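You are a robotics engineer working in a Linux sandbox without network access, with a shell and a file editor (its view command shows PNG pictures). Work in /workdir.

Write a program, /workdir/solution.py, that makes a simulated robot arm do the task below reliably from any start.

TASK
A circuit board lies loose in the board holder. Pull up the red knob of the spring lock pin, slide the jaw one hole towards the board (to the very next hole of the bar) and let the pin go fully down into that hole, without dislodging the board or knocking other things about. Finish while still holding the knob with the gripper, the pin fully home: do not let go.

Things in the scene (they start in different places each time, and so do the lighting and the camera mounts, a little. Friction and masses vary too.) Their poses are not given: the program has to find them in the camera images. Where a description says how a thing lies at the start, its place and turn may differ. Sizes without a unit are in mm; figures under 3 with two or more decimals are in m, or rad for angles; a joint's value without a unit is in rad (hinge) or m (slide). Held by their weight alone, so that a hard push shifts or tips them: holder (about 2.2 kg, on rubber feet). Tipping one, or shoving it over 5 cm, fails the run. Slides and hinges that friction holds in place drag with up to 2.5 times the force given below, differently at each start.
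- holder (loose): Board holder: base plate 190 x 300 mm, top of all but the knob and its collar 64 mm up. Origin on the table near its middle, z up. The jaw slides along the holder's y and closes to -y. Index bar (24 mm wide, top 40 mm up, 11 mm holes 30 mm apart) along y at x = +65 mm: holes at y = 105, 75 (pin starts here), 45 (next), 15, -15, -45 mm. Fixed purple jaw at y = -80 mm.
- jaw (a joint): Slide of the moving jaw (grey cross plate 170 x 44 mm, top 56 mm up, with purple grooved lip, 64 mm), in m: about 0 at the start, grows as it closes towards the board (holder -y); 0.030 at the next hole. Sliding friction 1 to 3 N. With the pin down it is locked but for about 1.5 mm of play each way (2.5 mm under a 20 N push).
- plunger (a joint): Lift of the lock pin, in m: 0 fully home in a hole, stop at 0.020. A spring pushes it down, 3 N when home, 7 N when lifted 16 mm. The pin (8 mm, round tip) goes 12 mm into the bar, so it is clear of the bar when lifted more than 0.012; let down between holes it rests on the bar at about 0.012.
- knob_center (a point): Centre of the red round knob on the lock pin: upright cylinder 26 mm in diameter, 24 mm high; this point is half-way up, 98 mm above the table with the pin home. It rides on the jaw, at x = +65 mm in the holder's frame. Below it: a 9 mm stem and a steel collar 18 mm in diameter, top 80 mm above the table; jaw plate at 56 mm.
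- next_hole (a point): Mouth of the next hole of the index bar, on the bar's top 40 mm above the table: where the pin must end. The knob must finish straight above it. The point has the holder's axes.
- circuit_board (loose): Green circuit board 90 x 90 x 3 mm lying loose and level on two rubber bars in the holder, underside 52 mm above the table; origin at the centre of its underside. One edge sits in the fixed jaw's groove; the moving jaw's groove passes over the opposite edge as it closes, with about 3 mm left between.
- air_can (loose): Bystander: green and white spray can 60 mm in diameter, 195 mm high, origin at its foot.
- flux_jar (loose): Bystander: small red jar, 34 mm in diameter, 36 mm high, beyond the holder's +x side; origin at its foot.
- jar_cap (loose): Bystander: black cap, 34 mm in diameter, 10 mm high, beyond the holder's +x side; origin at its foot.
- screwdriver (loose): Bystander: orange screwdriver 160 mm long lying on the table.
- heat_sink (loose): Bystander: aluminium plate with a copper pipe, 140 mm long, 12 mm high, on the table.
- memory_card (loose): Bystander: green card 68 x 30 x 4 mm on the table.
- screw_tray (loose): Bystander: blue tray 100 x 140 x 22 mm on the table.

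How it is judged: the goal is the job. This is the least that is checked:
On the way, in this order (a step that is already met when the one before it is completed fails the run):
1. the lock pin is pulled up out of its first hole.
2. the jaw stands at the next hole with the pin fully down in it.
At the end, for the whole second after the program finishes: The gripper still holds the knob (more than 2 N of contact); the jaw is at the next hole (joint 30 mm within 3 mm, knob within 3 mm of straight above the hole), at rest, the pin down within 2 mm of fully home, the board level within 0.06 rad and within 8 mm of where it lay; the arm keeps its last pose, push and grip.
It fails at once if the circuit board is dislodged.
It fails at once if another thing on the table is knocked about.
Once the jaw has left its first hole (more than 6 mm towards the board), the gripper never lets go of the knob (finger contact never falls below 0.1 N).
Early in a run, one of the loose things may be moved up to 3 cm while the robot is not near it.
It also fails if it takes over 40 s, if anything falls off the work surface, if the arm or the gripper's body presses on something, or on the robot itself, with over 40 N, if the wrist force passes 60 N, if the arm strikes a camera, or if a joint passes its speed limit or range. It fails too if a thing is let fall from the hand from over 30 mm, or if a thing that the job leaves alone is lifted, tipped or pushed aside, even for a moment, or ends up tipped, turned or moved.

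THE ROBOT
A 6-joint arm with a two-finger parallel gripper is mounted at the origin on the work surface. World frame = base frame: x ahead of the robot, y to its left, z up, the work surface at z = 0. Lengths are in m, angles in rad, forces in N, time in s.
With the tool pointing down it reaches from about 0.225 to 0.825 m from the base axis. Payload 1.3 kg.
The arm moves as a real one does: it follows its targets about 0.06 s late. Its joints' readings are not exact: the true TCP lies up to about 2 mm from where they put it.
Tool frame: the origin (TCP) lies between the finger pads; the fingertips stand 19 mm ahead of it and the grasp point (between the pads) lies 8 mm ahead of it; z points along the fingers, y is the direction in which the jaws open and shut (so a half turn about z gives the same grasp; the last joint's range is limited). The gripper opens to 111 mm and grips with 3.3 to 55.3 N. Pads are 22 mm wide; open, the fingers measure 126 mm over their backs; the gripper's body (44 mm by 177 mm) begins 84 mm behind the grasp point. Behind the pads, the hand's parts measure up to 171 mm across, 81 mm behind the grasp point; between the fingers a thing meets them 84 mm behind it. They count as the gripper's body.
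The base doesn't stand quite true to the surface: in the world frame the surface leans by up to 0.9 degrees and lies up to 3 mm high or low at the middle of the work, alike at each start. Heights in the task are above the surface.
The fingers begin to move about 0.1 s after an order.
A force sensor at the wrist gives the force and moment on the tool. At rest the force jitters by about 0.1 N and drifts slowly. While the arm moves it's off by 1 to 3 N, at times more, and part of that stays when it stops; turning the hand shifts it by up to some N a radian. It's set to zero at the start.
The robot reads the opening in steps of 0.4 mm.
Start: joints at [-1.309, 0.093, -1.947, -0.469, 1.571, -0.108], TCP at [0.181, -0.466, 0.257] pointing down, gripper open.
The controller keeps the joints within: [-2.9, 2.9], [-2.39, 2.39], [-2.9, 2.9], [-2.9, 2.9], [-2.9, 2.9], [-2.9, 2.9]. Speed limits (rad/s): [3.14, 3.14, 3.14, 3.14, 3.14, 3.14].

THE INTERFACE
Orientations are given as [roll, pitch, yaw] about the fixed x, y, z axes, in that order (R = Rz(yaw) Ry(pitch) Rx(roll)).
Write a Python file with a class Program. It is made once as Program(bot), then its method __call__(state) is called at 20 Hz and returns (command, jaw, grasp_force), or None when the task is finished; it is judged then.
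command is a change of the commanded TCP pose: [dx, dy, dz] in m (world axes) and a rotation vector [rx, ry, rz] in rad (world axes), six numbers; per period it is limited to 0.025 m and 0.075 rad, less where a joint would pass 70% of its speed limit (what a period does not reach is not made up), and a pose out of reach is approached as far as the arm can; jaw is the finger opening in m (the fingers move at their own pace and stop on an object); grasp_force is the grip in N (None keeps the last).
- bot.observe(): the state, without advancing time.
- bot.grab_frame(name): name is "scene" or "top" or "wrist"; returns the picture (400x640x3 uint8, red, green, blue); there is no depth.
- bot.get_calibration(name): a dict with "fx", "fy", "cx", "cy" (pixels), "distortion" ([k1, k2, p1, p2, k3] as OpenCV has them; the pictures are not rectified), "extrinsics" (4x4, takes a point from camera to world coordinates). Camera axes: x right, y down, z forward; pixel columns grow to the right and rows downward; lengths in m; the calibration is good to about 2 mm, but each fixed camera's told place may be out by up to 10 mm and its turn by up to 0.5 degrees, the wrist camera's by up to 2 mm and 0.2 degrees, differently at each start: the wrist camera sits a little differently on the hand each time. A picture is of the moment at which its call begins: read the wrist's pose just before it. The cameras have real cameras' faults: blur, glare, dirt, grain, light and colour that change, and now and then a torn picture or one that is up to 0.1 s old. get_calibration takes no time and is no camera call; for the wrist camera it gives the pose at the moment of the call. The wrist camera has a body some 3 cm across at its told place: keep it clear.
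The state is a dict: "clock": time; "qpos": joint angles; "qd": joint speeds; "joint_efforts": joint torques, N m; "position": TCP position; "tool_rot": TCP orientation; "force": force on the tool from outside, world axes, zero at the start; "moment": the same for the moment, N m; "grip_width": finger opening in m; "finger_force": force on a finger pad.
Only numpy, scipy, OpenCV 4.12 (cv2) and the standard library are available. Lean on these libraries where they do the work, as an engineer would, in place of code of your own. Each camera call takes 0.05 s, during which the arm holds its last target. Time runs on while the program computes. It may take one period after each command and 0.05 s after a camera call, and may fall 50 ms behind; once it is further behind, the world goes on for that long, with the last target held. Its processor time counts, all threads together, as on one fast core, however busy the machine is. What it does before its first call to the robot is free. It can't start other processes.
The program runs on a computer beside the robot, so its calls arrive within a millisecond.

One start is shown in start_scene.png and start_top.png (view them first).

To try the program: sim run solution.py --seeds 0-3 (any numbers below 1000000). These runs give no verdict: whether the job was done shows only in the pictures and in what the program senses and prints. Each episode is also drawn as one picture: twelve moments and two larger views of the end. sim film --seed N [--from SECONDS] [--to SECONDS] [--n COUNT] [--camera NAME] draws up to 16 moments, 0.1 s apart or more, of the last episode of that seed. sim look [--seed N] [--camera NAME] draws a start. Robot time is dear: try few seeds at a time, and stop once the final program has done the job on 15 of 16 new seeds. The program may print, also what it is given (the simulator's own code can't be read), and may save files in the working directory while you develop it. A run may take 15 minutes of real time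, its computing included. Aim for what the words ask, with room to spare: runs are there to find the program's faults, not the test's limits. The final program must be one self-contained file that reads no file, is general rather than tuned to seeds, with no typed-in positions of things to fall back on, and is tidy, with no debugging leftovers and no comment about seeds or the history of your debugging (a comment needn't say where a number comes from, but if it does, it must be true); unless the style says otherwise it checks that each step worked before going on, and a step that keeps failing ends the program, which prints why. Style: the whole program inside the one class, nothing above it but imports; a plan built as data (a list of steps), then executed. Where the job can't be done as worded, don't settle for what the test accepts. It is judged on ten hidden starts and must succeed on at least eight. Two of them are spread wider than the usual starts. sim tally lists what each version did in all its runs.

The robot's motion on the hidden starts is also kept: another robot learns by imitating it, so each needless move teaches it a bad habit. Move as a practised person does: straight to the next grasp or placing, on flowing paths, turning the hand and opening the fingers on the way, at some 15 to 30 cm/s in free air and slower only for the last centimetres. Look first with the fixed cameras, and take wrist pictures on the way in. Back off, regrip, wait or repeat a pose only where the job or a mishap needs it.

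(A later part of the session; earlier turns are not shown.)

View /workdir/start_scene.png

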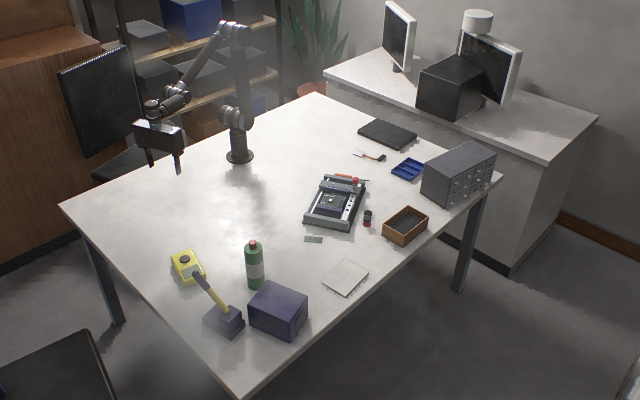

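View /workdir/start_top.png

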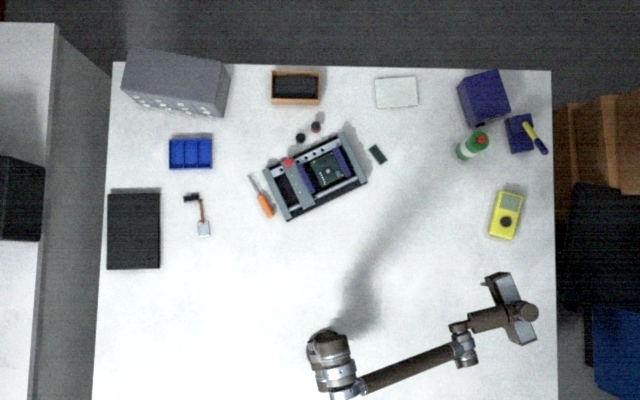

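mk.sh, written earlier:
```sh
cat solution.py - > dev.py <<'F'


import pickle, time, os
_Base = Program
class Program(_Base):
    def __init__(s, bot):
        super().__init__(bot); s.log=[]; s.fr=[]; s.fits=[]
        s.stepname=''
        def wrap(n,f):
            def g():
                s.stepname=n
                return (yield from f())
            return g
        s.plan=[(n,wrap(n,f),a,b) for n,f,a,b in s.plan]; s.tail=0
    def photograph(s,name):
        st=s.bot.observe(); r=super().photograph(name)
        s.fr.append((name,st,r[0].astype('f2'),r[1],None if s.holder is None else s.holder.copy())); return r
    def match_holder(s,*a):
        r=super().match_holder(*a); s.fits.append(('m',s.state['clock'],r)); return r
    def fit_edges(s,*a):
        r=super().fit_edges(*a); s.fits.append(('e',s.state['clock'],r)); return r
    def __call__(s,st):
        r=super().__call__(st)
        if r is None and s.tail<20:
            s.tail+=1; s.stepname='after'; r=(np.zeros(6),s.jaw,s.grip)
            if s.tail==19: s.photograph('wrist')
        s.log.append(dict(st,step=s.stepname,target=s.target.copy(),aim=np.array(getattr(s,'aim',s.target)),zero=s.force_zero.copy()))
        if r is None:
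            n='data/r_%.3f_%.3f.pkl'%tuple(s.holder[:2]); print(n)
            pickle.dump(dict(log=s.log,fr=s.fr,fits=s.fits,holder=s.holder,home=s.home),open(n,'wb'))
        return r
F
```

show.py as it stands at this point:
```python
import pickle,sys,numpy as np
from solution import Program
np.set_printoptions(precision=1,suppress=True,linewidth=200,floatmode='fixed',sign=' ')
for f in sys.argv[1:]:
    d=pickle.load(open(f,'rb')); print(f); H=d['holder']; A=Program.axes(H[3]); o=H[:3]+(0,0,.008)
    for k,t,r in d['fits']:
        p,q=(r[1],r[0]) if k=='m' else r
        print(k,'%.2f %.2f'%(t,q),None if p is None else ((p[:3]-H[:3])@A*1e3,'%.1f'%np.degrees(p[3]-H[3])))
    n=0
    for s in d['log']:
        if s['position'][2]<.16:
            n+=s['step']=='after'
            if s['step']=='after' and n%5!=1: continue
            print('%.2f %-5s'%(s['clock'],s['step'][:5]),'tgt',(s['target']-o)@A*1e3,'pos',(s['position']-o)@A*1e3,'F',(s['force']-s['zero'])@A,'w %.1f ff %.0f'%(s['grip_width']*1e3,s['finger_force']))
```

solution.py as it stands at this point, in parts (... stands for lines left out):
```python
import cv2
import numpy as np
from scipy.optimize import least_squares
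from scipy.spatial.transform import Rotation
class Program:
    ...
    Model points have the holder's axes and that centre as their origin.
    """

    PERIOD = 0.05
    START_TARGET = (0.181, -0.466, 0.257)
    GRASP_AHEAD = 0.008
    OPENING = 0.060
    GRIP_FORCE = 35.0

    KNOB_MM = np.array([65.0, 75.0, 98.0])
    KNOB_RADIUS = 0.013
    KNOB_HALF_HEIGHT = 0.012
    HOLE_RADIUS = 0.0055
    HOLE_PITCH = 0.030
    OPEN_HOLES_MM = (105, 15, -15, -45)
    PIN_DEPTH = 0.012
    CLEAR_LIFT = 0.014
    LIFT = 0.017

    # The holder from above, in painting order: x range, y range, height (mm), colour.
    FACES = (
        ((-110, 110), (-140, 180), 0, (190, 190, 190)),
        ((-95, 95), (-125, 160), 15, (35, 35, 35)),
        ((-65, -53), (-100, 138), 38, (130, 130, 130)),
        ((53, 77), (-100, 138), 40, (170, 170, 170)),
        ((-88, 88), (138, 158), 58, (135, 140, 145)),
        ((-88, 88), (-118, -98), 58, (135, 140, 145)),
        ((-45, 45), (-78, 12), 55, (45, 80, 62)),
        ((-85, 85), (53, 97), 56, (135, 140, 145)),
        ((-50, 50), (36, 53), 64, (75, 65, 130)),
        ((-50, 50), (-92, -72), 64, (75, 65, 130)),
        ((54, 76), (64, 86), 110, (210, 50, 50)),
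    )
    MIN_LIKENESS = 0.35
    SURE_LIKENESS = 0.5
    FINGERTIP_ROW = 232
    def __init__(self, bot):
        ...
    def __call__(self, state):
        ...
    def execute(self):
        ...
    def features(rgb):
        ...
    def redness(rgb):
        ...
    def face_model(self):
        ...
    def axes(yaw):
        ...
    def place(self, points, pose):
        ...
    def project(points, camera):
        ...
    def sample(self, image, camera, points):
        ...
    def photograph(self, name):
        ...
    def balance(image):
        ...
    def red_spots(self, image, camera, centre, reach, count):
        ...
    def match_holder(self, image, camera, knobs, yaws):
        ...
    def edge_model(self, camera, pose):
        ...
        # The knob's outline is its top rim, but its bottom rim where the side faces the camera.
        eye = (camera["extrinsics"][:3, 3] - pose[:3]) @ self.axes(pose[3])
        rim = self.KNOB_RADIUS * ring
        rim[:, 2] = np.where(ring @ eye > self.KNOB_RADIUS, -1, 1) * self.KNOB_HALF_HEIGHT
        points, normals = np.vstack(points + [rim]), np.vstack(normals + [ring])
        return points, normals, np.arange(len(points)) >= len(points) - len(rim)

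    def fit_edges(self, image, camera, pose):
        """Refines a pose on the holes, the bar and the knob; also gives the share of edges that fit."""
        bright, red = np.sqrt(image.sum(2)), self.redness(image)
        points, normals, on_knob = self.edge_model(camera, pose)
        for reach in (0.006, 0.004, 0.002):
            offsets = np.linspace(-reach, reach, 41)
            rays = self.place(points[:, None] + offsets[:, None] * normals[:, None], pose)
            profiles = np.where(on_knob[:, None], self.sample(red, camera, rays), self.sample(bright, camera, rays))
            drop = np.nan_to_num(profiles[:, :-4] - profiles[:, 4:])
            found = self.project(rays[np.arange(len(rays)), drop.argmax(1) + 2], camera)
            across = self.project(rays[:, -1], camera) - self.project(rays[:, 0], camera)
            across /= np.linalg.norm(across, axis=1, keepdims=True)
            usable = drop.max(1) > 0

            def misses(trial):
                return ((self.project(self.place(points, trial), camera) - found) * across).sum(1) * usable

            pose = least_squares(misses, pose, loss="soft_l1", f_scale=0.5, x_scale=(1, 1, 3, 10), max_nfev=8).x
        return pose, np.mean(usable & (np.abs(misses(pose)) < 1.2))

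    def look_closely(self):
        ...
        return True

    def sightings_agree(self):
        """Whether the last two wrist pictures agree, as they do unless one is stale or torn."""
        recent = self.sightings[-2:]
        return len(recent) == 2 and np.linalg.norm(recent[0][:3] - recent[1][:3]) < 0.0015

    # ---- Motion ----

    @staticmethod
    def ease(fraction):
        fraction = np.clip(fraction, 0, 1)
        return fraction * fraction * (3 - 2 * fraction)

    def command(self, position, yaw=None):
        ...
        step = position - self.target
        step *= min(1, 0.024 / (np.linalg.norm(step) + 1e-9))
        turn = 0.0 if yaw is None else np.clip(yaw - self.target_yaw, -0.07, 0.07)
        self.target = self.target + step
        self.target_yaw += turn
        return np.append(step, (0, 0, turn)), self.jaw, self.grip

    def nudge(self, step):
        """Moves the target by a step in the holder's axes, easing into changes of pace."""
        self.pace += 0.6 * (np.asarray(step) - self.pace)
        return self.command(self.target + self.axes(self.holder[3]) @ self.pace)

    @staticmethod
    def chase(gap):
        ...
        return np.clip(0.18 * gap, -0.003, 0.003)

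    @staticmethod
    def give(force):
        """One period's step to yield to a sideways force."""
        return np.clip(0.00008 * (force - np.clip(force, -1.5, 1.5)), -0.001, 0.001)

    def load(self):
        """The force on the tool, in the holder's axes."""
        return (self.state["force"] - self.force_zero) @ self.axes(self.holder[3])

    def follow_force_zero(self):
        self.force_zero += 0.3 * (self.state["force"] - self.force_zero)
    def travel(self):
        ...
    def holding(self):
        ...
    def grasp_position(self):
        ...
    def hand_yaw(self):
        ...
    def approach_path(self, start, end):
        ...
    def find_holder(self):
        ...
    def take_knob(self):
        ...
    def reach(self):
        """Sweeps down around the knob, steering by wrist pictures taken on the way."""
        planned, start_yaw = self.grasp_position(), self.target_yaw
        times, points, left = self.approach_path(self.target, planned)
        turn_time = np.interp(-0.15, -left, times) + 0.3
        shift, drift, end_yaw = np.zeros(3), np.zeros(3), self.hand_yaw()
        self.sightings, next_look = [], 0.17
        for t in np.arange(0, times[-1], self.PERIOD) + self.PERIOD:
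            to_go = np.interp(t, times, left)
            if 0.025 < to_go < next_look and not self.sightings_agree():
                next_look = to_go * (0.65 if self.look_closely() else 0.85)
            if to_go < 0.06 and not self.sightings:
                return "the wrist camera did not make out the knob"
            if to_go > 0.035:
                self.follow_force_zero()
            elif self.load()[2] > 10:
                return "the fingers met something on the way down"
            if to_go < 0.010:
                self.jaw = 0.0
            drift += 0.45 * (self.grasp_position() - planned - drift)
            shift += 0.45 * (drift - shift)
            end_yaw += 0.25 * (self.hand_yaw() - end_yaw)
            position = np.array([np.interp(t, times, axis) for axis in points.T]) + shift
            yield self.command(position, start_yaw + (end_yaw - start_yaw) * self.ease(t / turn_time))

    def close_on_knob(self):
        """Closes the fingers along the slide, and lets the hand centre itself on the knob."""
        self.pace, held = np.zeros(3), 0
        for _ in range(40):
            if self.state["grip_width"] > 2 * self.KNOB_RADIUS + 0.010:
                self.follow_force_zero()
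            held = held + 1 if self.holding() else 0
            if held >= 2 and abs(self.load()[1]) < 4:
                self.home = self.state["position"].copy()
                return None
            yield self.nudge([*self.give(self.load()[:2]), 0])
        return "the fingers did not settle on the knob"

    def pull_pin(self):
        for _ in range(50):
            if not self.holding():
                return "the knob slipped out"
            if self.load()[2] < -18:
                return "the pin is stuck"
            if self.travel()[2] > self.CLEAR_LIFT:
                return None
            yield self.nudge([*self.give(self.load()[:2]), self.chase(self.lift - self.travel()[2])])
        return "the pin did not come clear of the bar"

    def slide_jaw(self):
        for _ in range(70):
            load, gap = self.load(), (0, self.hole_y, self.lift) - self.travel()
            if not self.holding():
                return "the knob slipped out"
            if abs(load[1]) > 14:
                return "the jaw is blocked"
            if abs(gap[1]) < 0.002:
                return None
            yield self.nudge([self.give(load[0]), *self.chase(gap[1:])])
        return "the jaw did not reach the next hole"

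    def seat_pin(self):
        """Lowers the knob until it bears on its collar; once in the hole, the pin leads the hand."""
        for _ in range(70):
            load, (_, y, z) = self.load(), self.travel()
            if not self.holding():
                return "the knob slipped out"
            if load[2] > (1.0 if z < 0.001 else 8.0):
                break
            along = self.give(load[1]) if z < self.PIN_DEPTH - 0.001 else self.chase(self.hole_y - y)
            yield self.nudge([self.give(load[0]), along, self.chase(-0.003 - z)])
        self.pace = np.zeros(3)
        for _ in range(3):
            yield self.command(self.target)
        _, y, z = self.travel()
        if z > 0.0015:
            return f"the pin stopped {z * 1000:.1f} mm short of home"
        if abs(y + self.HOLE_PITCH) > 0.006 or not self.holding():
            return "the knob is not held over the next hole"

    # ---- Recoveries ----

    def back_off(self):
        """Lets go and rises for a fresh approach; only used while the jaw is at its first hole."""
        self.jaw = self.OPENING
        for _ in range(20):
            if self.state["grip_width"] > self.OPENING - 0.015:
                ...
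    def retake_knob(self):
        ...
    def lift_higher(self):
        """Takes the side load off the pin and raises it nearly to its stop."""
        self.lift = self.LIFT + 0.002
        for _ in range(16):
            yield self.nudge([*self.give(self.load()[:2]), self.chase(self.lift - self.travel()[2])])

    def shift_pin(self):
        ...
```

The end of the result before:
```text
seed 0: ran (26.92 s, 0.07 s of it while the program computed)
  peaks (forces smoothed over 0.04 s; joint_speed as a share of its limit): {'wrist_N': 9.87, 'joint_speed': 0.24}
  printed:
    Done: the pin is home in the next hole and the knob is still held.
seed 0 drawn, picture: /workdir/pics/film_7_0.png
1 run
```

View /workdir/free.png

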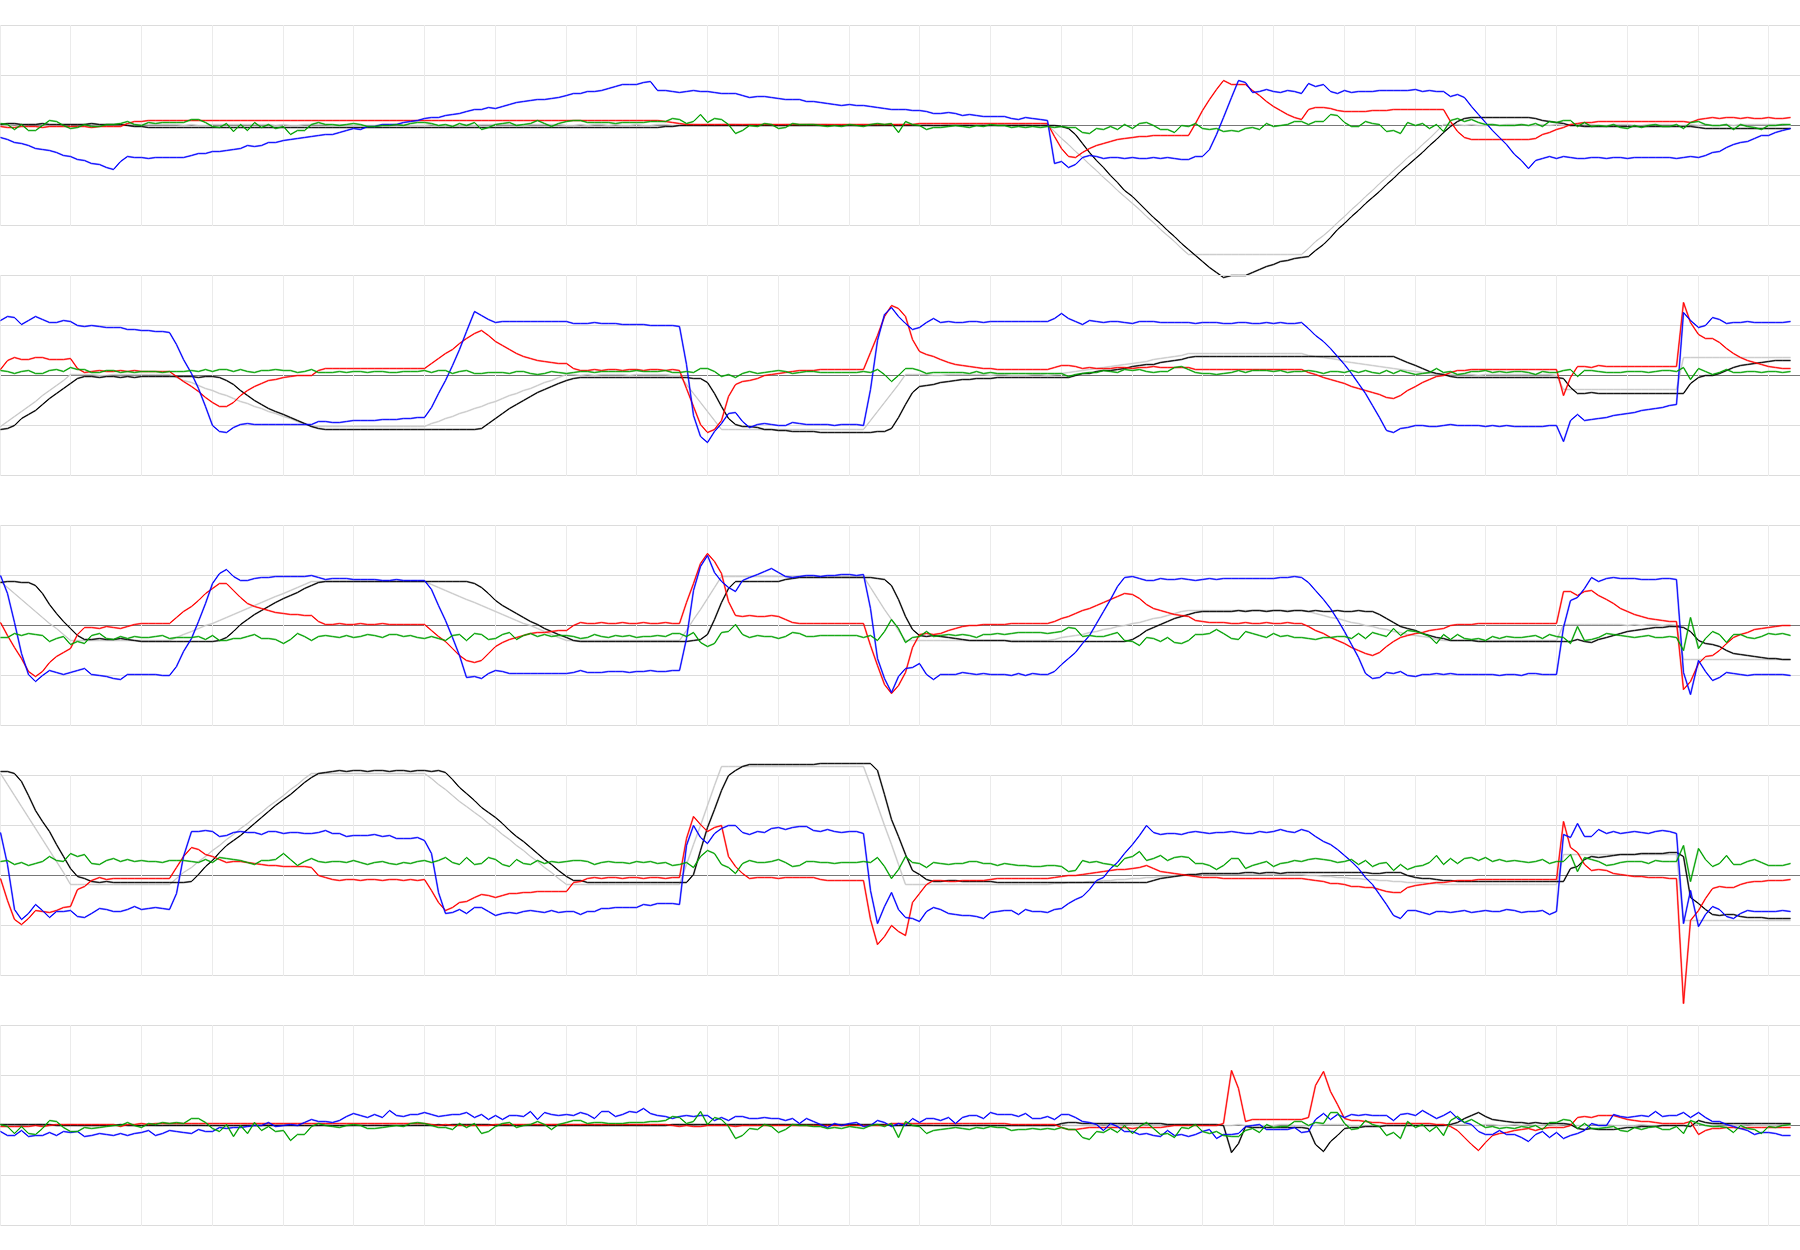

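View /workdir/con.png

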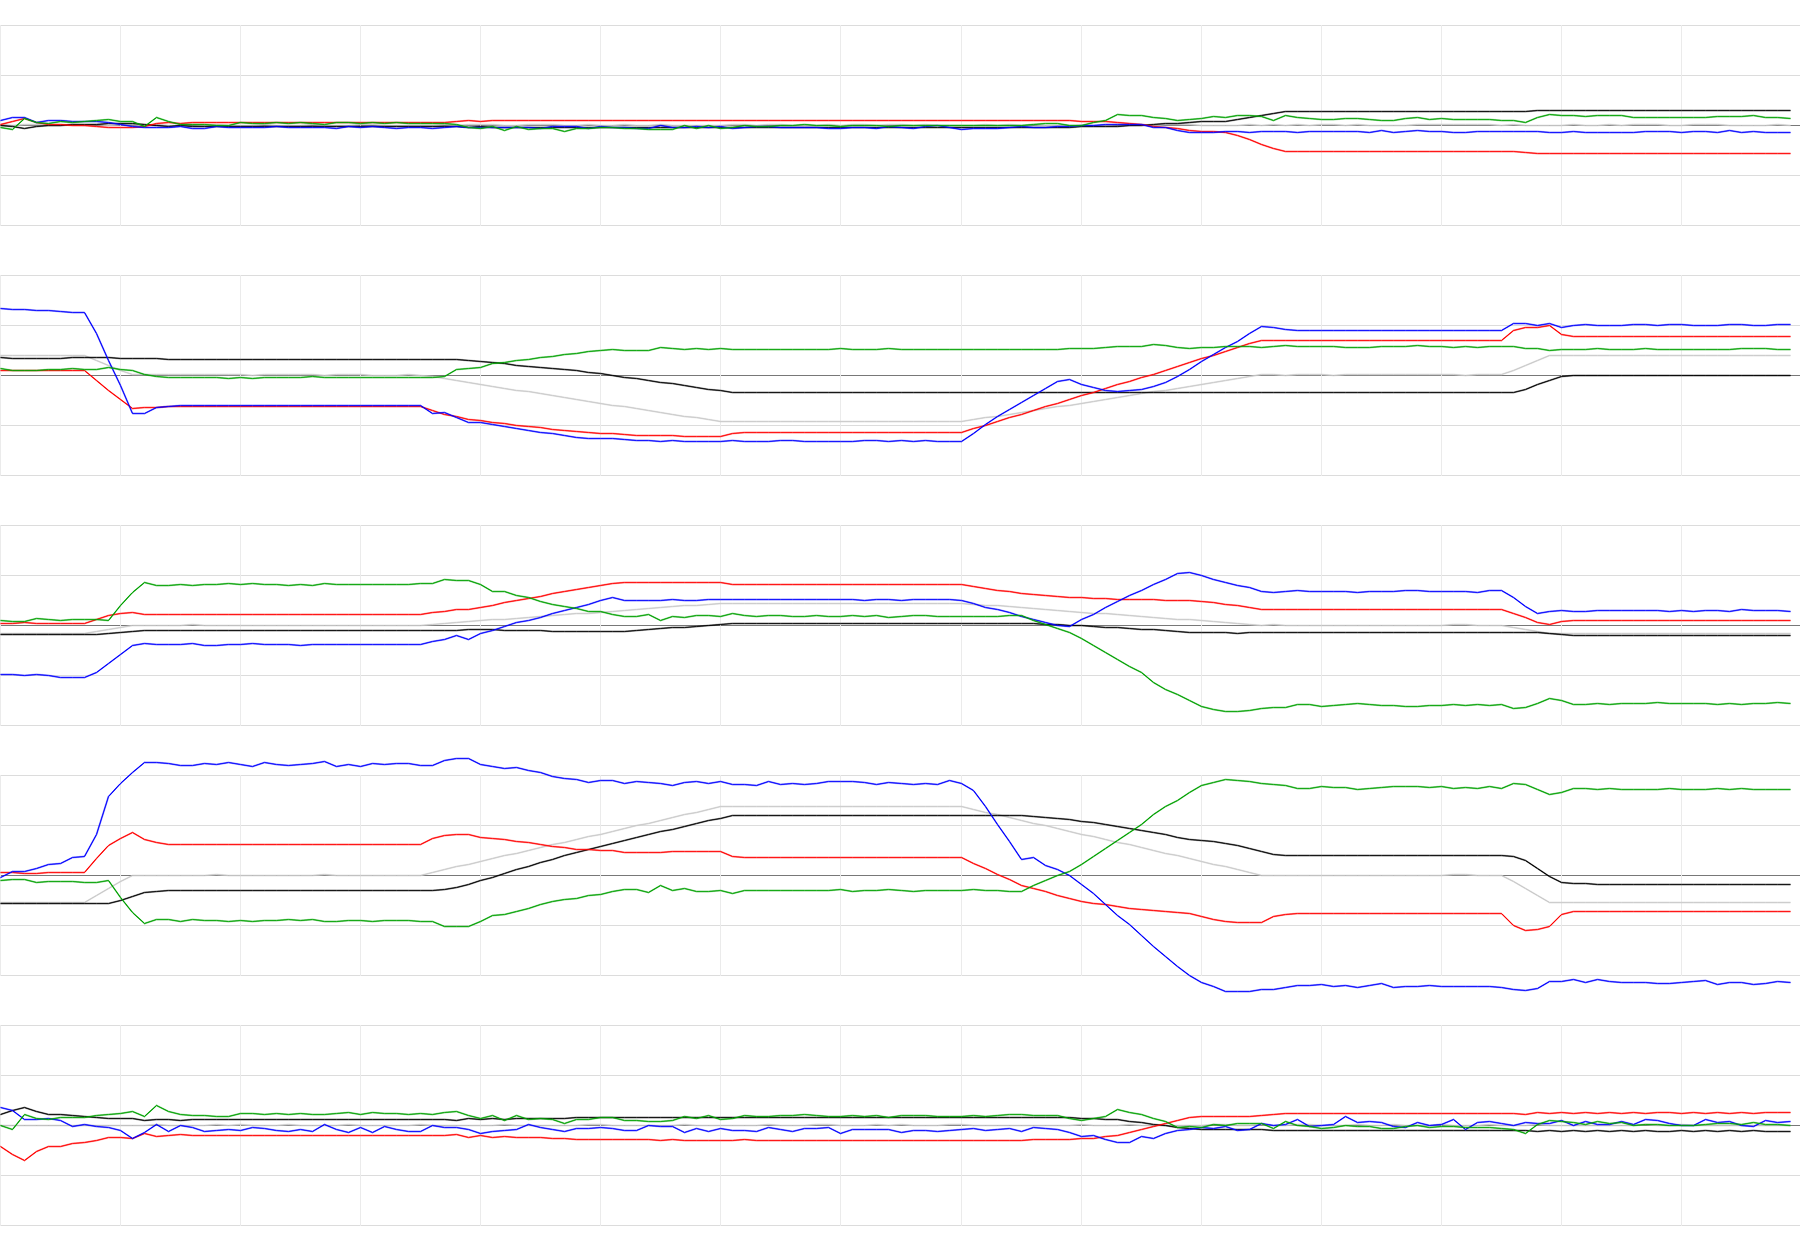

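```bash
cd /workdir; python3 - <<'E'
s=open('solution.py').read()
a=s.index("    def nudge(self"); b=s.index("    def load(self")
s=s[:a]+'''    def jacobian(self):
        """TCP velocity and turn rate per joint speed."""
        turn, origin, rows = np.eye(3), np.zeros(3), []
        for (axis, offset), angle in zip(self.JOINTS, self.state["qpos"]):
            origin = origin + turn @ offset
            rows.append([*np.cross(turn @ axis, self.state["position"] - origin), *(turn @ axis)])
            turn = turn @ Rotation.from_rotvec(angle * np.array(axis)).as_matrix()
        return np.transpose(rows)

    def guide(self, y=None, z=0.0):
        """One period of carrying the knob towards (y, z), measured from where it was gripped.

        The hand gives way to force across the slide, and along it too if y is None. In contact the
        arm stops short of its target, so the error in its measured pose is fed back, and a joint
        that reverses is given the extra travel that its friction swallows.
        """
        travel, load, frame = self.travel(), self.load(), self.axes(self.holder[3])
        latest = self.course[-1]
        gap = np.array([0, 0 if y is None else y - latest[1], z - latest[2]])
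        self.pace += 0.5 * (np.clip(0.25 * gap, -0.0018, 0.0018) - self.pace)
        step = self.pace + 0.2 * (self.course[0] - travel)
        self.course = [latest, latest + self.pace]
        yielding = np.clip(0.00007 * (load - np.clip(load, -1, 1)), -0.001, 0.001)
        step[0] = yielding[0]
        if y is None:
            step[1] = yielding[1]
            self.course[0][1] = self.course[1][1] = travel[1]
        tilt = (self.upright * Rotation.from_euler("xyz", self.state["tool_rot"]).inv()).as_rotvec()
        motion = np.append(frame @ step, 0.15 * tilt)
        jacobian = self.jacobian()
        friction = np.clip(self.friction + np.linalg.solve(jacobian, motion) / 0.0015, -1, 1)
        motion += jacobian @ (self.DEAD_BAND * (friction - self.friction))
        self.friction = friction
        self.target = self.target + motion[:3]
        return motion, self.jaw, self.grip

    def begin_guiding(self):
        self.home = self.state["position"].copy()
        self.upright = Rotation.from_euler("xyz", self.state["tool_rot"])
        self.course, self.pace = [np.zeros(3), np.zeros(3)], np.zeros(3)
        self.friction = np.sign(np.linalg.solve(self.jacobian(), (0, 0, -1, 0, 0, 0)))
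        self.friction[0] = np.clip(self.state["joint_efforts"][0] / self.BASE_FRICTION, -1, 1)

'''+s[b:]
s=s.replace('''    KNOB_MM =''','''    # Each joint's axis and its offset from the joint before, with all joints at zero.
    JOINTS = (((0, 0, 1), (0, 0, 0)), ((0, 1, 0), (0, 0, 0.206)), ((0, -1, 0), (0, 0, 0.411)),
              ((0, 1, 0), (0, 0, 0.337)), ((0, 0, 1), (0, 0.054, 0)), ((0, -1, 0), (0, 0, 0.158)))
    DEAD_BAND = np.array([0.003, 0.004, 0.003, 0.002, 0.0, 0.0])
    BASE_FRICTION = 1.8

    KNOB_MM =''')
a=s.index("    def close_on_knob"); b=s.index("    # ---- Recoveries")
s=s[:a]+'''    def close_on_knob(self):
        """Waits for the fingers, which close along the slide and so centre the hand on the knob."""
        for _ in range(30):
            if self.state["grip_width"] > 2 * self.KNOB_RADIUS + 0.010:
                self.follow_force_zero()
            gripped = self.holding()
            yield self.command(self.target)
            if gripped and self.holding():
                self.begin_guiding()
                return None
        return "the fingers did not close on the knob"

    def pull_pin(self):
        for _ in range(50):
            if not self.holding():
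                return "the knob slipped out"
            if self.load()[2] < -14:
                return "the pin is stuck"
            if self.travel()[2] > self.CLEAR_LIFT:
                return None
            yield self.guide(z=self.lift)
        return "the pin did not come clear of the bar"

    def slide_jaw(self):
        for _ in range(80):
            if not self.holding():
                return "the knob slipped out"
            if abs(self.load()[1]) > 12:
                return "the jaw is blocked"
            if abs(self.hole_y - self.travel()[1]) < 0.002:
                shift = self.holder_shift()
                if shift is not None:
                    self.hole_y = shift - self.HOLE_PITCH
                if abs(self.hole_y - self.travel()[1]) < 0.003:
                    return None
            yield self.guide(self.hole_y, self.lift)
        return "the jaw did not reach the next hole"

    def seat_pin(self):
        """Lowers the knob until it bears on its collar; once in the hole, the pin leads the hand."""
        for _ in range(70):
            height = self.travel()[2]
            if not self.holding():
                return "the knob slipped out"
            if self.load()[2] > (-1.0 if height < 0.001 else 6.0):
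                break
            yield self.guide(self.hole_y if height > self.PIN_DEPTH - 0.004 else None, -0.0007)
        self.pace = np.zeros(3)
        for _ in range(2):
            yield self.command(self.target)
        _, y, z = self.travel()
        if z > 0.0015:
            return f"the pin stopped {z * 1000:.1f} mm short of home"
        shift = self.holder_shift()

'''+s[b:]
s=s.replace('''            yield self.nudge([*self.give(self.load()[:2]), self.chase(self.lift - self.travel()[2])])
''','''            yield self.guide(z=self.lift)
''')
s=s.replace('''    # ---- Motion ----
''','''    def holder_shift(self):
        """How far the holder itself has slid along its y, from the bar's holes beside the held knob."""
        x, y, _ = (self.state["position"] - self.holder[:3]) @ self.axes(self.holder[3])
        image, camera = self.photograph("wrist")
        along = y + np.append(np.arange(-0.135, -0.040, 0.0005), np.arange(0.025, 0.075, 0.0005))
        lanes, along_lanes = np.meshgrid(self.travel()[0] + np.array([-0.0085, 0.0085, -0.002, 0.002]), along)
        points = np.stack([lanes, along_lanes, np.full_like(lanes, self.BAR_TOP)], -1)
        bright = self.sample(np.sqrt(image.sum(2)), camera, self.place(points, self.holder))
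        darkness = np.nan_to_num(bright @ (1, 1, -1, -1))
        shifts = np.arange(-0.040, 0.015, 0.00025)
        holes = np.add.outer(shifts, (np.array(self.HOLES_MM) - self.KNOB_MM[1]) / 1000)
        apart = np.abs(holes[..., None] - along).min(1)
        expected = np.clip((self.HOLE_RADIUS - apart) / 0.002, 0, 1)
        likeness = np.corrcoef(darkness, expected)[0, 1:]
        self.note = (shifts[likeness.argmax()], likeness.max(), likeness[np.abs(shifts - shifts[likeness.argmax()]) > 0.012].max())
        return shifts[likeness.argmax()] if likeness.max() > 0.5 else None

    # ---- Motion ----
''')
s=s.replace("    OPEN_HOLES_MM =","    BAR_TOP = -0.058\n    HOLES_MM = (105, 75, 45, 15, -15, -45)\n    OPEN_HOLES_MM =")
s=s.replace("CLEAR_LIFT = 0.014","CLEAR_LIFT = 0.0125").replace("LIFT = 0.017","LIFT = 0.0148").replace("GRIP_FORCE = 35.0","GRIP_FORCE = 30.0")
s=s.replace("0.025 < to_go < next_look","0.045 < to_go < next_look")
open('solution.py','w').write(s)
m=open('mk.sh').read()
m=m.replace("    def fit_edges","    def holder_shift(s):\n        r=super().holder_shift(); print('shift t=%.2f'%s.state['clock'],np.round(np.array(s.note)*(1e3,1,1),2),'travel',(s.travel()*1e3).round(1)); return r\n    def fit_edges")
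open('mk.sh','w').write(m)
E
sed -i "s/if s\['position'\]\[2\]<.16/if s['grip_width']<.04/; s/,'w %.1f ff %.0f'%(s\['grip_width'\]\*1e3,s\['finger_force'\])/,'rot',(R.from_euler('xyz',s['tool_rot'])*R.from_euler('xyz',[np.pi,0,H[3]]).inv()).as_rotvec()@A*1e3,'Mz %.2f'%s['moment'][2]/; 1a from scipy.spatial.transform import Rotation as R" show.py
sh mk.sh; sim run dev.py --seeds 0-1; python3 show.py data/r_*
```

```text
seed 0: ran (8.62 s, 0.07 s of it while the program computed)
  peaks (forces smoothed over 0.04 s; joint_speed as a share of its limit): {'wrist_N': 9.56, 'joint_speed': 0.19}
  printed:
    shift t=5.33 [-1.5   0.97  0.55] travel [  0.6 -29.   15.2]
    shift t=6.22 [-1.5   0.97  0.58] travel [  0.6 -31.5   0.7]
    Done: the pin is home in the next hole and the knob is still held.
    data/r_0.586_-0.073.pkl
seed 1: ran (9.28 s, 0.08 s of it while the program computed)
  peaks (forces smoothed over 0.04 s; joint_speed as a share of its limit): {'wrist_N': 9.69, 'joint_speed': 0.23}
  printed:
    shift t=5.83 [-7.75  0.87  0.32] travel [  4.5 -28.9  14.3]
    shift t=6.18 [-7.75  0.91  0.47] travel [  4.4 -36.   14.4]
    shift t=6.88 [-8.    0.91  0.49] travel [  4.2 -39.5  -0.1]
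    Done: the pin is home in the next hole and the knob is still held.
    data/r_0.536_0.146.pkl
seed 0 drawn, picture: /workdir/pics/film_9_0.png
seed 1 drawn, picture: /workdir/pics/film_9_1.png
2 run
data/r_0.536_0.146.pkl
m 0.00 0.71 (array([  1.8,  16.1,   2.4]), '-1.9')
m 2.58 0.73 (array([ 1.4, -1.1,  2.4]), '-1.9')
e 2.58 0.80 (array([ 1.1, -0.4, -3.0]), '0.2')
m 2.98 0.65 (array([ 1.1, -0.4, -3.0]), '-1.8')
e 2.98 0.88 (array([-0.1, -0.2,  0.0]), '-0.0')
m 3.33 0.54 (array([ 3.3,  0.1, -1.5]), '-1.9')
e 3.33 0.87 (array([-0.4,  0.3,  1.1]), '0.0')
4.33 take  tgt [ 0.0 -0.0 -0.0] pos [-0.2  0.8  1.1] F [ 0.0  0.0  0.9] rot [ 0.2  0.7  5.8] Mz 0.03
4.38 take  tgt [ 0.0 -0.0 -0.0] pos [-0.8 -1.1  0.7] F [ 1.0 -1.8 -0.2] rot [-9.4  4.5  6.8] Mz 0.06
4.43 take  tgt [ 0.0 -0.0 -0.0] pos [-0.8 -1.7  0.7] F [ 0.5 -0.1  0.9] rot [-2.7  0.3  8.3] Mz 0.05
4.48 pull  tgt [ 0.4 -0.2  3.7] pos [-0.8 -1.8  0.7] F [-0.6  1.2  1.8] rot [ 3.7 -2.7  6.0] Mz 0.09
4.53 pull  tgt [ 1.4 -0.9  7.4] pos [-0.8 -1.8  0.7] F [-0.1  0.5  1.4] rot [ 0.9 -1.4  5.8] Mz 0.09
4.58 pull  tgt [ 2.4 -2.0 10.0] pos [-0.8 -1.7  0.8] F [ 3.4 -2.7 -2.1] rot [-5.6  2.3  7.1] Mz 0.06
4.63 pull  tgt [ 2.8 -2.1 12.0] pos [-1.0 -1.1  1.5] F [ 5.9 -2.8 -3.5] rot [-2.5  2.5  6.7] Mz 0.08
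4.68 pull  tgt [ 3.0 -2.2 14.0] pos [-1.0 -1.1  3.1] F [ 4.1 -2.1 -3.9] rot [ 0.6  2.7  6.0] Mz 0.10
4.73 pull  tgt [ 3.2 -2.2 16.0] pos [-1.0 -1.1  5.0] F [ 4.1 -1.8 -3.8] rot [ 1.0  3.4  5.7] Mz 0.13
4.78 pull  tgt [ 3.3 -2.3 17.7] pos [-1.0 -1.1  7.3] F [ 2.9 -1.8 -4.7] rot [ 1.5  3.1  5.3] Mz 0.12
4.83 pull  tgt [ 3.4 -2.3 19.1] pos [-0.9 -1.1  9.6] F [ 2.5 -1.3 -4.9] rot [ 2.0  2.4  5.0] Mz 0.11
4.88 pull  tgt [ 3.5 -2.3 20.0] pos [-0.9 -1.2 11.8] F [ 1.5 -1.4 -5.3] rot [ 2.6  1.4  4.7] Mz 0.12
4.93 slide tgt [ 3.5 -3.2 20.6] pos [-0.9 -1.2 13.6] F [ 0.5 -0.7 -5.9] rot [ 3.0  0.3  4.5] Mz 0.14
4.98 slide tgt [ 3.4 -4.5 20.3] pos [-0.8 -1.2 14.9] F [-0.7 -0.5 -5.7] rot [ 3.4 -0.6  4.3] Mz 0.15
5.03 slide tgt [ 3.2 -6.2 19.1] pos [-0.8 -1.2 15.6] F [-1.6  0.6 -6.0] rot [ 4.8 -1.1  3.9] Mz 0.14
5.08 slide tgt [ 2.8 -8.2 17.6] pos [-0.8 -1.2 15.6] F [-2.6  1.4 -6.5] rot [ 5.3  0.0  5.6] Mz 0.13
5.13 slide tgt [  2.5 -10.6  16.5] pos [-0.7 -1.3 15.7] F [-3.9  2.5 -6.3] rot [ 6.1  0.3  7.6] Mz 0.06
5.18 slide tgt [  2.4 -13.3  16.4] pos [ 0.1 -2.2 16.3] F [-2.5  3.7 -6.5] rot [11.0 -4.4  6.0] Mz 0.03
5.23 slide tgt [  2.4 -15.8  15.9] pos [ 1.5 -4.4 18.0] F [-1.0  4.5 -7.3] rot [ 12.1 -10.4  -0.5] Mz 0.03
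5.28 slide tgt [  2.4 -18.2  15.2] pos [ 2.9 -7.2 19.1] F [-1.3  3.1 -7.5] rot [ 13.0 -15.4  -5.3] Mz -0.02
5.33 slide tgt [  2.4 -20.4  14.5] pos [  3.7 -10.3  19.3] F [-0.8  3.8 -7.0] rot [ 11.5 -16.8  -4.4] Mz -0.13
5.38 slide tgt [  2.4 -22.2  13.9] pos [  3.9 -13.6  18.6] F [-0.8  3.4 -7.8] rot [  8.6 -15.3  -2.3] Mz -0.18
5.43 slide tgt [  2.4 -23.8  13.4] pos [  3.8 -16.7  17.6] F [-0.2  3.2 -7.7] rot [  5.8 -13.1  -0.4] Mz -0.22
5.48 slide tgt [  2.4 -25.2  13.2] pos [  3.8 -19.4  16.7] F [ 0.0  3.5 -6.6] rot [  3.9 -11.1   1.3] Mz -0.25
5.53 slide tgt [  2.4 -26.5  13.1] pos [  3.8 -21.6  16.0] F [ 0.7  3.2 -6.3] rot [ 2.7 -9.0  2.7] Mz -0.29
5.58 slide tgt [  2.4 -27.8  13.1] pos [  3.8 -23.5  15.6] F [ 1.0  3.3 -6.7] rot [ 2.0 -7.3  4.1] Mz -0.31
5.63 slide tgt [  2.4 -29.1  13.1] pos [  3.8 -25.1  15.3] F [ 1.3  3.8 -6.3] rot [ 1.5 -5.9  5.2] Mz -0.35
5.68 slide tgt [  2.4 -30.3  13.2] pos [  3.7 -26.7  15.1] F [ 1.3  3.7 -6.8] rot [ 1.2 -4.7  6.2] Mz -0.38
5.73 slide tgt [  2.5 -31.2  13.3] pos [  3.7 -28.2  15.0] F [ 1.7  4.0 -6.3] rot [ 1.0 -3.8  7.0] Mz -0.39
5.78 slide tgt [  2.5 -31.8  13.4] pos [  3.7 -29.5  15.0] F [ 2.1  3.3 -6.6] rot [ 0.7 -3.1  7.5] Mz -0.40
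5.83 slide tgt [  2.6 -32.9  13.5] pos [  3.7 -30.7  15.0] F [ 2.2  3.0 -6.3] rot [ 0.5 -2.6  7.9] Mz -0.40
5.93 slide tgt [  2.7 -34.2  13.6] pos [  3.7 -31.8  15.1] F [ 2.5  3.3 -6.3] rot [ 0.3 -1.8  8.7] Mz -0.43
5.98 slide tgt [  2.8 -35.7  13.7] pos [  3.7 -32.1  14.8] F [ 1.9  4.1 -6.4] rot [ 1.6 -1.2  9.4] Mz -0.45
6.03 slide tgt [  2.9 -37.0  13.8] pos [  3.6 -33.2  14.7] F [ 2.6  3.5 -5.9] rot [ 2.0 -0.7  9.6] Mz -0.43
6.08 slide tgt [  3.1 -38.2  14.0] pos [  3.6 -34.8  14.8] F [ 3.5  2.9 -6.0] rot [ 1.6 -0.5  9.5] Mz -0.46
6.13 slide tgt [  3.3 -38.9  14.1] pos [  3.6 -36.5  15.0] F [ 3.7  3.4 -6.6] rot [ 1.2 -0.4  9.1] Mz -0.45
6.18 seat  tgt [  3.9 -39.7  13.7] pos [  3.6 -37.9  15.1] F [ 3.3  3.3 -6.3] rot [ 1.0 -0.3  8.7] Mz -0.42
6.28 seat  tgt [  3.8 -39.8  12.2] pos [  3.6 -39.2  15.1] F [ 3.1  3.3 -6.2] rot [ 0.8 -0.2  8.2] Mz -0.42
6.33 seat  tgt [  3.2 -39.5   9.9] pos [  3.6 -39.3  14.3] F [ 3.3  3.6 -6.4] rot [ 1.7  0.5  8.2] Mz -0.42
6.38 seat  tgt [  2.2 -38.8   7.2] pos [  3.6 -39.7  13.0] F [ 2.0  4.1 -6.0] rot [ 1.3  1.0  8.0] Mz -0.41
6.43 seat  tgt [  2.2 -38.7   5.4] pos [  3.6 -40.6  11.7] F [ 1.3  3.9 -5.1] rot [-0.3  1.3  7.5] Mz -0.40
6.48 seat  tgt [  2.3 -38.1   3.6] pos [  3.6 -41.5  10.3] F [ 0.8  2.5 -5.5] rot [-1.9  0.3  6.7] Mz -0.40
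6.53 seat  tgt [  2.4 -37.5   1.8] pos [  3.6 -41.6   8.8] F [ 0.2  3.2 -3.1] rot [-2.2 -1.0  6.5] Mz -0.37
6.58 seat  tgt [  2.4 -37.4   0.1] pos [  3.6 -41.5   7.5] F [-0.9  3.3 -1.0] rot [-2.8 -2.5  6.6] Mz -0.39
6.63 seat  tgt [  2.3 -37.4  -1.2] pos [  3.5 -41.5   5.8] F [-0.4  2.0 -0.4] rot [-2.2 -3.7  6.3] Mz -0.37
6.68 seat  tgt [  2.2 -37.5  -2.3] pos [  3.5 -41.4   4.3] F [-1.0  1.9 -0.2] rot [-2.3 -4.2  6.4] Mz -0.38
6.73 seat  tgt [  2.2 -37.6  -3.0] pos [  3.5 -41.4   2.8] F [ 0.1  0.7 -0.1] rot [-1.4 -4.3  6.1] Mz -0.36
6.78 seat  tgt [  2.2 -37.6  -3.0] pos [  3.4 -41.3   1.6] F [ 1.1  1.0 -0.9] rot [-1.0 -4.1  6.1] Mz -0.36
6.83 seat  tgt [  2.2 -37.6  -3.0] pos [  3.4 -41.3   0.7] F [ 2.5  0.1 -1.7] rot [-0.2 -4.0  5.9] Mz -0.36
6.88 after tgt [  2.2 -37.6  -3.0] pos [  3.4 -41.3   0.6] F [ 2.4 -0.2 -0.1] rot [-0.2 -4.2  5.9] Mz -0.36
7.18 after tgt [  2.2 -37.6  -3.0] pos [  3.4 -41.3   0.5] F [ 4.2 -1.3  1.9] rot [ 2.0 -6.9  4.1] Mz -0.33
7.43 after tgt [  2.2 -37.6  -3.0] pos [  3.3 -41.3   0.5] F [ 5.5 -2.0  3.3] rot [ 2.9 -7.2  3.6] Mz -0.31
7.68 after tgt [  2.2 -37.6  -3.0] pos [  3.3 -41.3   0.5] F [ 5.4 -2.0  3.2] rot [ 2.9 -7.2  3.6] Mz -0.31
7.98 after tgt [  2.2 -37.6  -3.0] pos [  3.3 -41.3   0.5] F [ 5.4 -2.0  3.2] rot [ 2.9 -7.2  3.6] Mz -0.29
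data/r_0.586_-0.073.pkl
m 0.00 0.66 (array([ 3.0,  3.4,  0.1]), '-1.7')
m 2.08 0.66 (array([ 1.1, -0.6,  0.1]), '-1.7')
e 2.08 0.67 (array([ 0.2,  0.2,  0.6]), '0.0')
m 2.48 0.61 (array([ 3.0, -0.2,  0.6]), '-2.0')
e 2.48 0.84 (array([-0.8, -0.9,  0.0]), '0.1')
m 2.83 0.47 (array([ 7.2,  3.0,  0.3]), '-4.0')
e 2.83 0.87 (array([-1.5,  1.9, -6.8]), '-0.0')
3.83 take  tgt [-0.0 -0.0  0.0] pos [-0.1 -0.5  0.8] F [ 0.4 -0.3 -0.3] rot [-0.5  0.5  4.0] Mz 0.01
3.88 take  tgt [-0.0 -0.0  0.0] pos [-0.1 -0.4  0.4] F [ 0.1 -0.3 -0.2] rot [-0.3  0.2  4.1] Mz 0.00
3.92 take  tgt [-0.0 -0.0  0.0] pos [-0.1 -0.2  0.4] F [ 0.4 -0.0 -0.8] rot [ 0.3  0.0  3.7] Mz -0.01
3.98 pull  tgt [ 0.4  0.2  3.6] pos [-0.1 -0.2  0.4] F [ 0.5 -0.1 -0.7] rot [ 0.2 -0.0  3.7] Mz -0.02
4.03 pull  tgt [ 1.5  0.7  7.7] pos [-0.1 -0.2  0.4] F [ 0.3 -0.1 -0.7] rot [ 0.1 -0.0  3.7] Mz -0.01
4.08 pull  tgt [  2.6   1.1  10.4] pos [-0.2 -0.2  0.5] F [ 2.2  0.8 -1.7] rot [-0.0  0.3  3.7] Mz 0.02
4.12 pull  tgt [  3.0   1.1  12.4] pos [-0.2 -0.2  1.2] F [ 6.2  2.3 -4.8] rot [ 0.8  1.6  3.3] Mz -0.00
4.17 pull  tgt [  3.1   1.3  14.4] pos [-0.2 -0.2  3.0] F [ 4.0  1.7 -4.1] rot [ 2.6  3.5  3.1] Mz 0.02
4.22 pull  tgt [  3.3   1.5  16.4] pos [-0.1 -0.2  4.6] F [ 4.7  2.2 -5.0] rot [ 3.0  5.1  3.1] Mz 0.01
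4.28 pull  tgt [  3.5   1.6  18.2] pos [-0.1 -0.2  6.8] F [ 4.0  2.0 -5.2] rot [ 2.5  5.3  3.2] Mz 0.00
4.33 pull  tgt [  3.6   1.6  19.6] pos [-0.1 -0.1  9.2] F [ 2.4  1.3 -6.2] rot [ 1.3  4.5  3.6] Mz 0.01
4.38 pull  tgt [  3.6   1.6  20.5] pos [-0.1 -0.1 11.5] F [ 1.3  1.0 -6.8] rot [ 0.5  3.5  3.8] Mz 0.01
4.42 slide tgt [ 3.4 -1.1 20.0] pos [-0.1 -0.1 13.4] F [ 1.1  0.4 -7.3] rot [ 0.2  2.5  3.8] Mz 0.01
4.47 slide tgt [ 3.2 -4.8 19.0] pos [-0.1 -0.1 14.9] F [ 1.6  1.4 -7.9] rot [ 0.1  1.0  3.7] Mz -0.00
4.53 slide tgt [ 3.6 -6.4 19.2] pos [-0.1 -0.1 16.3] F [ 1.3  1.4 -7.9] rot [ 0.9 -0.6  3.7] Mz -0.02
4.58 slide tgt [ 3.8 -8.4 19.0] pos [-0.1 -0.1 17.5] F [ 0.8  1.0 -8.3] rot [ 0.9 -2.4  3.7] Mz 0.01
4.62 slide tgt [  3.8 -10.9  18.4] pos [-0.0 -0.2 18.5] F [ 0.6  3.4 -8.1] rot [ 6.3 -1.7  3.6] Mz -0.01
4.67 slide tgt [  3.8 -13.5  17.8] pos [-0.0 -1.5 18.8] F [-0.1  3.1 -8.3] rot [ 6.9 -3.2  3.6] Mz -0.02
4.72 slide tgt [  3.8 -16.0  17.1] pos [ 0.0 -3.8 18.5] F [-0.9  4.2 -7.8] rot [ 8.4 -3.1  3.9] Mz 0.00
4.78 slide tgt [  3.8 -18.2  16.6] pos [ 0.1 -7.2 17.7] F [-1.5  2.6 -7.8] rot [ 5.8 -3.1  4.0] Mz 0.00
4.83 slide tgt [  3.7 -20.0  16.3] pos [  0.2 -10.6  16.9] F [-2.2  3.4 -8.4] rot [ 4.4 -2.2  3.6] Mz 0.01
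4.88 slide tgt [  3.6 -21.6  16.1] pos [  0.2 -13.7  16.2] F [-2.8  2.6 -7.8] rot [ 2.9 -1.6  3.1] Mz 0.01
4.92 slide tgt [  3.4 -23.0  16.0] pos [  0.3 -16.3  15.8] F [-3.8  3.4 -7.2] rot [ 2.1 -1.1  2.9] Mz 0.02
4.97 slide tgt [  3.2 -24.4  16.0] pos [  0.4 -18.5  15.5] F [-4.0  2.7 -7.7] rot [ 1.4 -1.0  2.9] Mz 0.02
5.03 slide tgt [  3.0 -25.7  15.9] pos [  0.4 -20.4  15.4] F [-4.0  3.0 -7.8] rot [ 1.1 -0.9  2.9] Mz 0.03
5.08 slide tgt [  2.8 -27.1  15.9] pos [  0.4 -22.0  15.5] F [-3.6  2.8 -8.0] rot [ 0.9 -1.2  2.9] Mz -0.00
5.12 slide tgt [  2.6 -28.5  15.8] pos [  0.4 -23.5  15.6] F [-4.3  2.5 -7.8] rot [ 0.9 -1.6  2.9] Mz 0.03
5.17 slide tgt [  2.4 -29.7  15.7] pos [  0.4 -24.9  15.7] F [-3.1  2.2 -7.7] rot [ 0.8 -1.9  2.9] Mz 0.01
5.22 slide tgt [  2.3 -30.7  15.6] pos [  0.4 -26.4  15.8] F [-2.6  2.8 -7.2] rot [ 0.5 -2.3  2.9] Mz 0.01
5.28 slide tgt [  2.1 -31.3  15.5] pos [  0.5 -27.9  15.7] F [-3.3  2.5 -7.4] rot [-0.1 -2.6  2.9] Mz 0.02
5.33 seat  tgt [  1.7 -31.9  12.9] pos [  0.5 -29.2  15.6] F [-3.7  2.9 -8.0] rot [-0.7 -2.5  2.9] Mz 0.01
5.42 seat  tgt [  1.1 -32.4   8.6] pos [  0.5 -30.5  15.4] F [-4.1  2.8 -7.4] rot [-1.3 -2.5  3.0] Mz 0.01
5.47 seat  tgt [  0.9 -32.7   6.8] pos [  0.5 -30.7  15.2] F [-4.0  3.1 -7.2] rot [-0.4 -3.5  3.1] Mz 0.01
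5.53 seat  tgt [  0.7 -32.9   4.8] pos [  0.5 -31.0  14.6] F [-4.3  2.7 -6.3] rot [-0.1 -4.5  3.2] Mz 0.01
5.58 seat  tgt [  0.5 -33.1   2.7] pos [  0.5 -31.4  13.3] F [-4.0  2.8 -6.6] rot [-0.3 -5.0  3.2] Mz 0.01
5.62 seat  tgt [  0.2 -33.1   0.4] pos [  0.5 -31.7  12.2] F [-4.9  2.6 -6.2] rot [ 0.1 -5.7  3.1] Mz 0.02
5.67 seat  tgt [ -0.0 -33.1  -1.8] pos [  0.5 -31.7  10.5] F [-3.9  3.1 -5.6] rot [ 0.3 -6.1  3.3] Mz 0.01
5.72 seat  tgt [ -0.3 -33.1  -3.8] pos [  0.5 -31.7   8.9] F [-4.4  2.3 -4.0] rot [ 0.8 -6.5  3.3] Mz 0.00
5.78 seat  tgt [ -0.7 -32.9  -5.5] pos [  0.5 -31.7   7.3] F [-5.8  1.5 -2.7] rot [ 1.0 -6.8  3.4] Mz 0.00
5.83 seat  tgt [ -1.2 -32.7  -6.9] pos [  0.5 -31.7   5.7] F [-6.2  1.4 -2.0] rot [ 1.2 -6.8  3.3] Mz 0.03
5.88 seat  tgt [ -1.7 -32.4  -8.0] pos [  0.5 -31.7   4.5] F [-6.3  1.5 -1.2] rot [ 1.1 -6.9  3.4] Mz -0.01
5.92 seat  tgt [ -2.1 -32.2  -8.8] pos [  0.5 -31.7   3.4] F [-6.0  1.7 -0.7] rot [ 1.3 -6.9  3.4] Mz 0.00
5.97 seat  tgt [ -2.6 -31.9  -9.5] pos [  0.5 -31.7   2.6] F [-5.8  1.4 -0.7] rot [ 1.3 -7.0  3.3] Mz 0.00
6.03 seat  tgt [ -3.1 -31.6 -10.0] pos [  0.5 -31.7   2.0] F [-6.0  1.8 -0.6] rot [ 1.4 -6.9  3.3] Mz 0.01
6.08 seat  tgt [ -3.6 -31.3 -10.5] pos [  0.5 -31.7   1.6] F [-5.9  1.9 -0.7] rot [ 1.5 -6.8  3.3] Mz 0.01
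6.12 seat  tgt [ -3.6 -31.3 -10.5] pos [  0.5 -31.7   1.4] F [-5.6  1.9 -0.7] rot [ 1.5 -6.7  3.3] Mz 0.02
6.17 seat  tgt [ -3.6 -31.3 -10.5] pos [  0.4 -31.7   1.2] F [-5.3  1.8 -0.5] rot [ 1.5 -6.5  3.3] Mz 0.02
6.22 after tgt [ -3.6 -31.3 -10.5] pos [  0.4 -31.7   1.2] F [-5.2  1.9 -0.8] rot [ 1.5 -6.5  3.3] Mz -0.00
6.53 after tgt [ -3.6 -31.3 -10.5] pos [  0.4 -31.7   1.2] F [-5.2  1.9 -0.8] rot [ 1.5 -6.5  3.3] Mz 0.01
6.78 after tgt [ -3.6 -31.3 -10.5] pos [  0.4 -31.7   1.2] F [-5.2  1.9 -0.7] rot [ 1.5 -6.5  3.3] Mz 0.02
7.03 after tgt [ -3.6 -31.3 -10.5] pos [  0.4 -31.7   1.2] F [-5.2  2.0 -0.8] rot [ 1.5 -6.5  3.3] Mz 0.00
7.33 after tgt [ -3.6 -31.3 -10.5] pos [  0.4 -31.7   1.2] F [-5.2  2.0 -0.7] rot [ 1.5 -6.5  3.3] Mz 0.02
```

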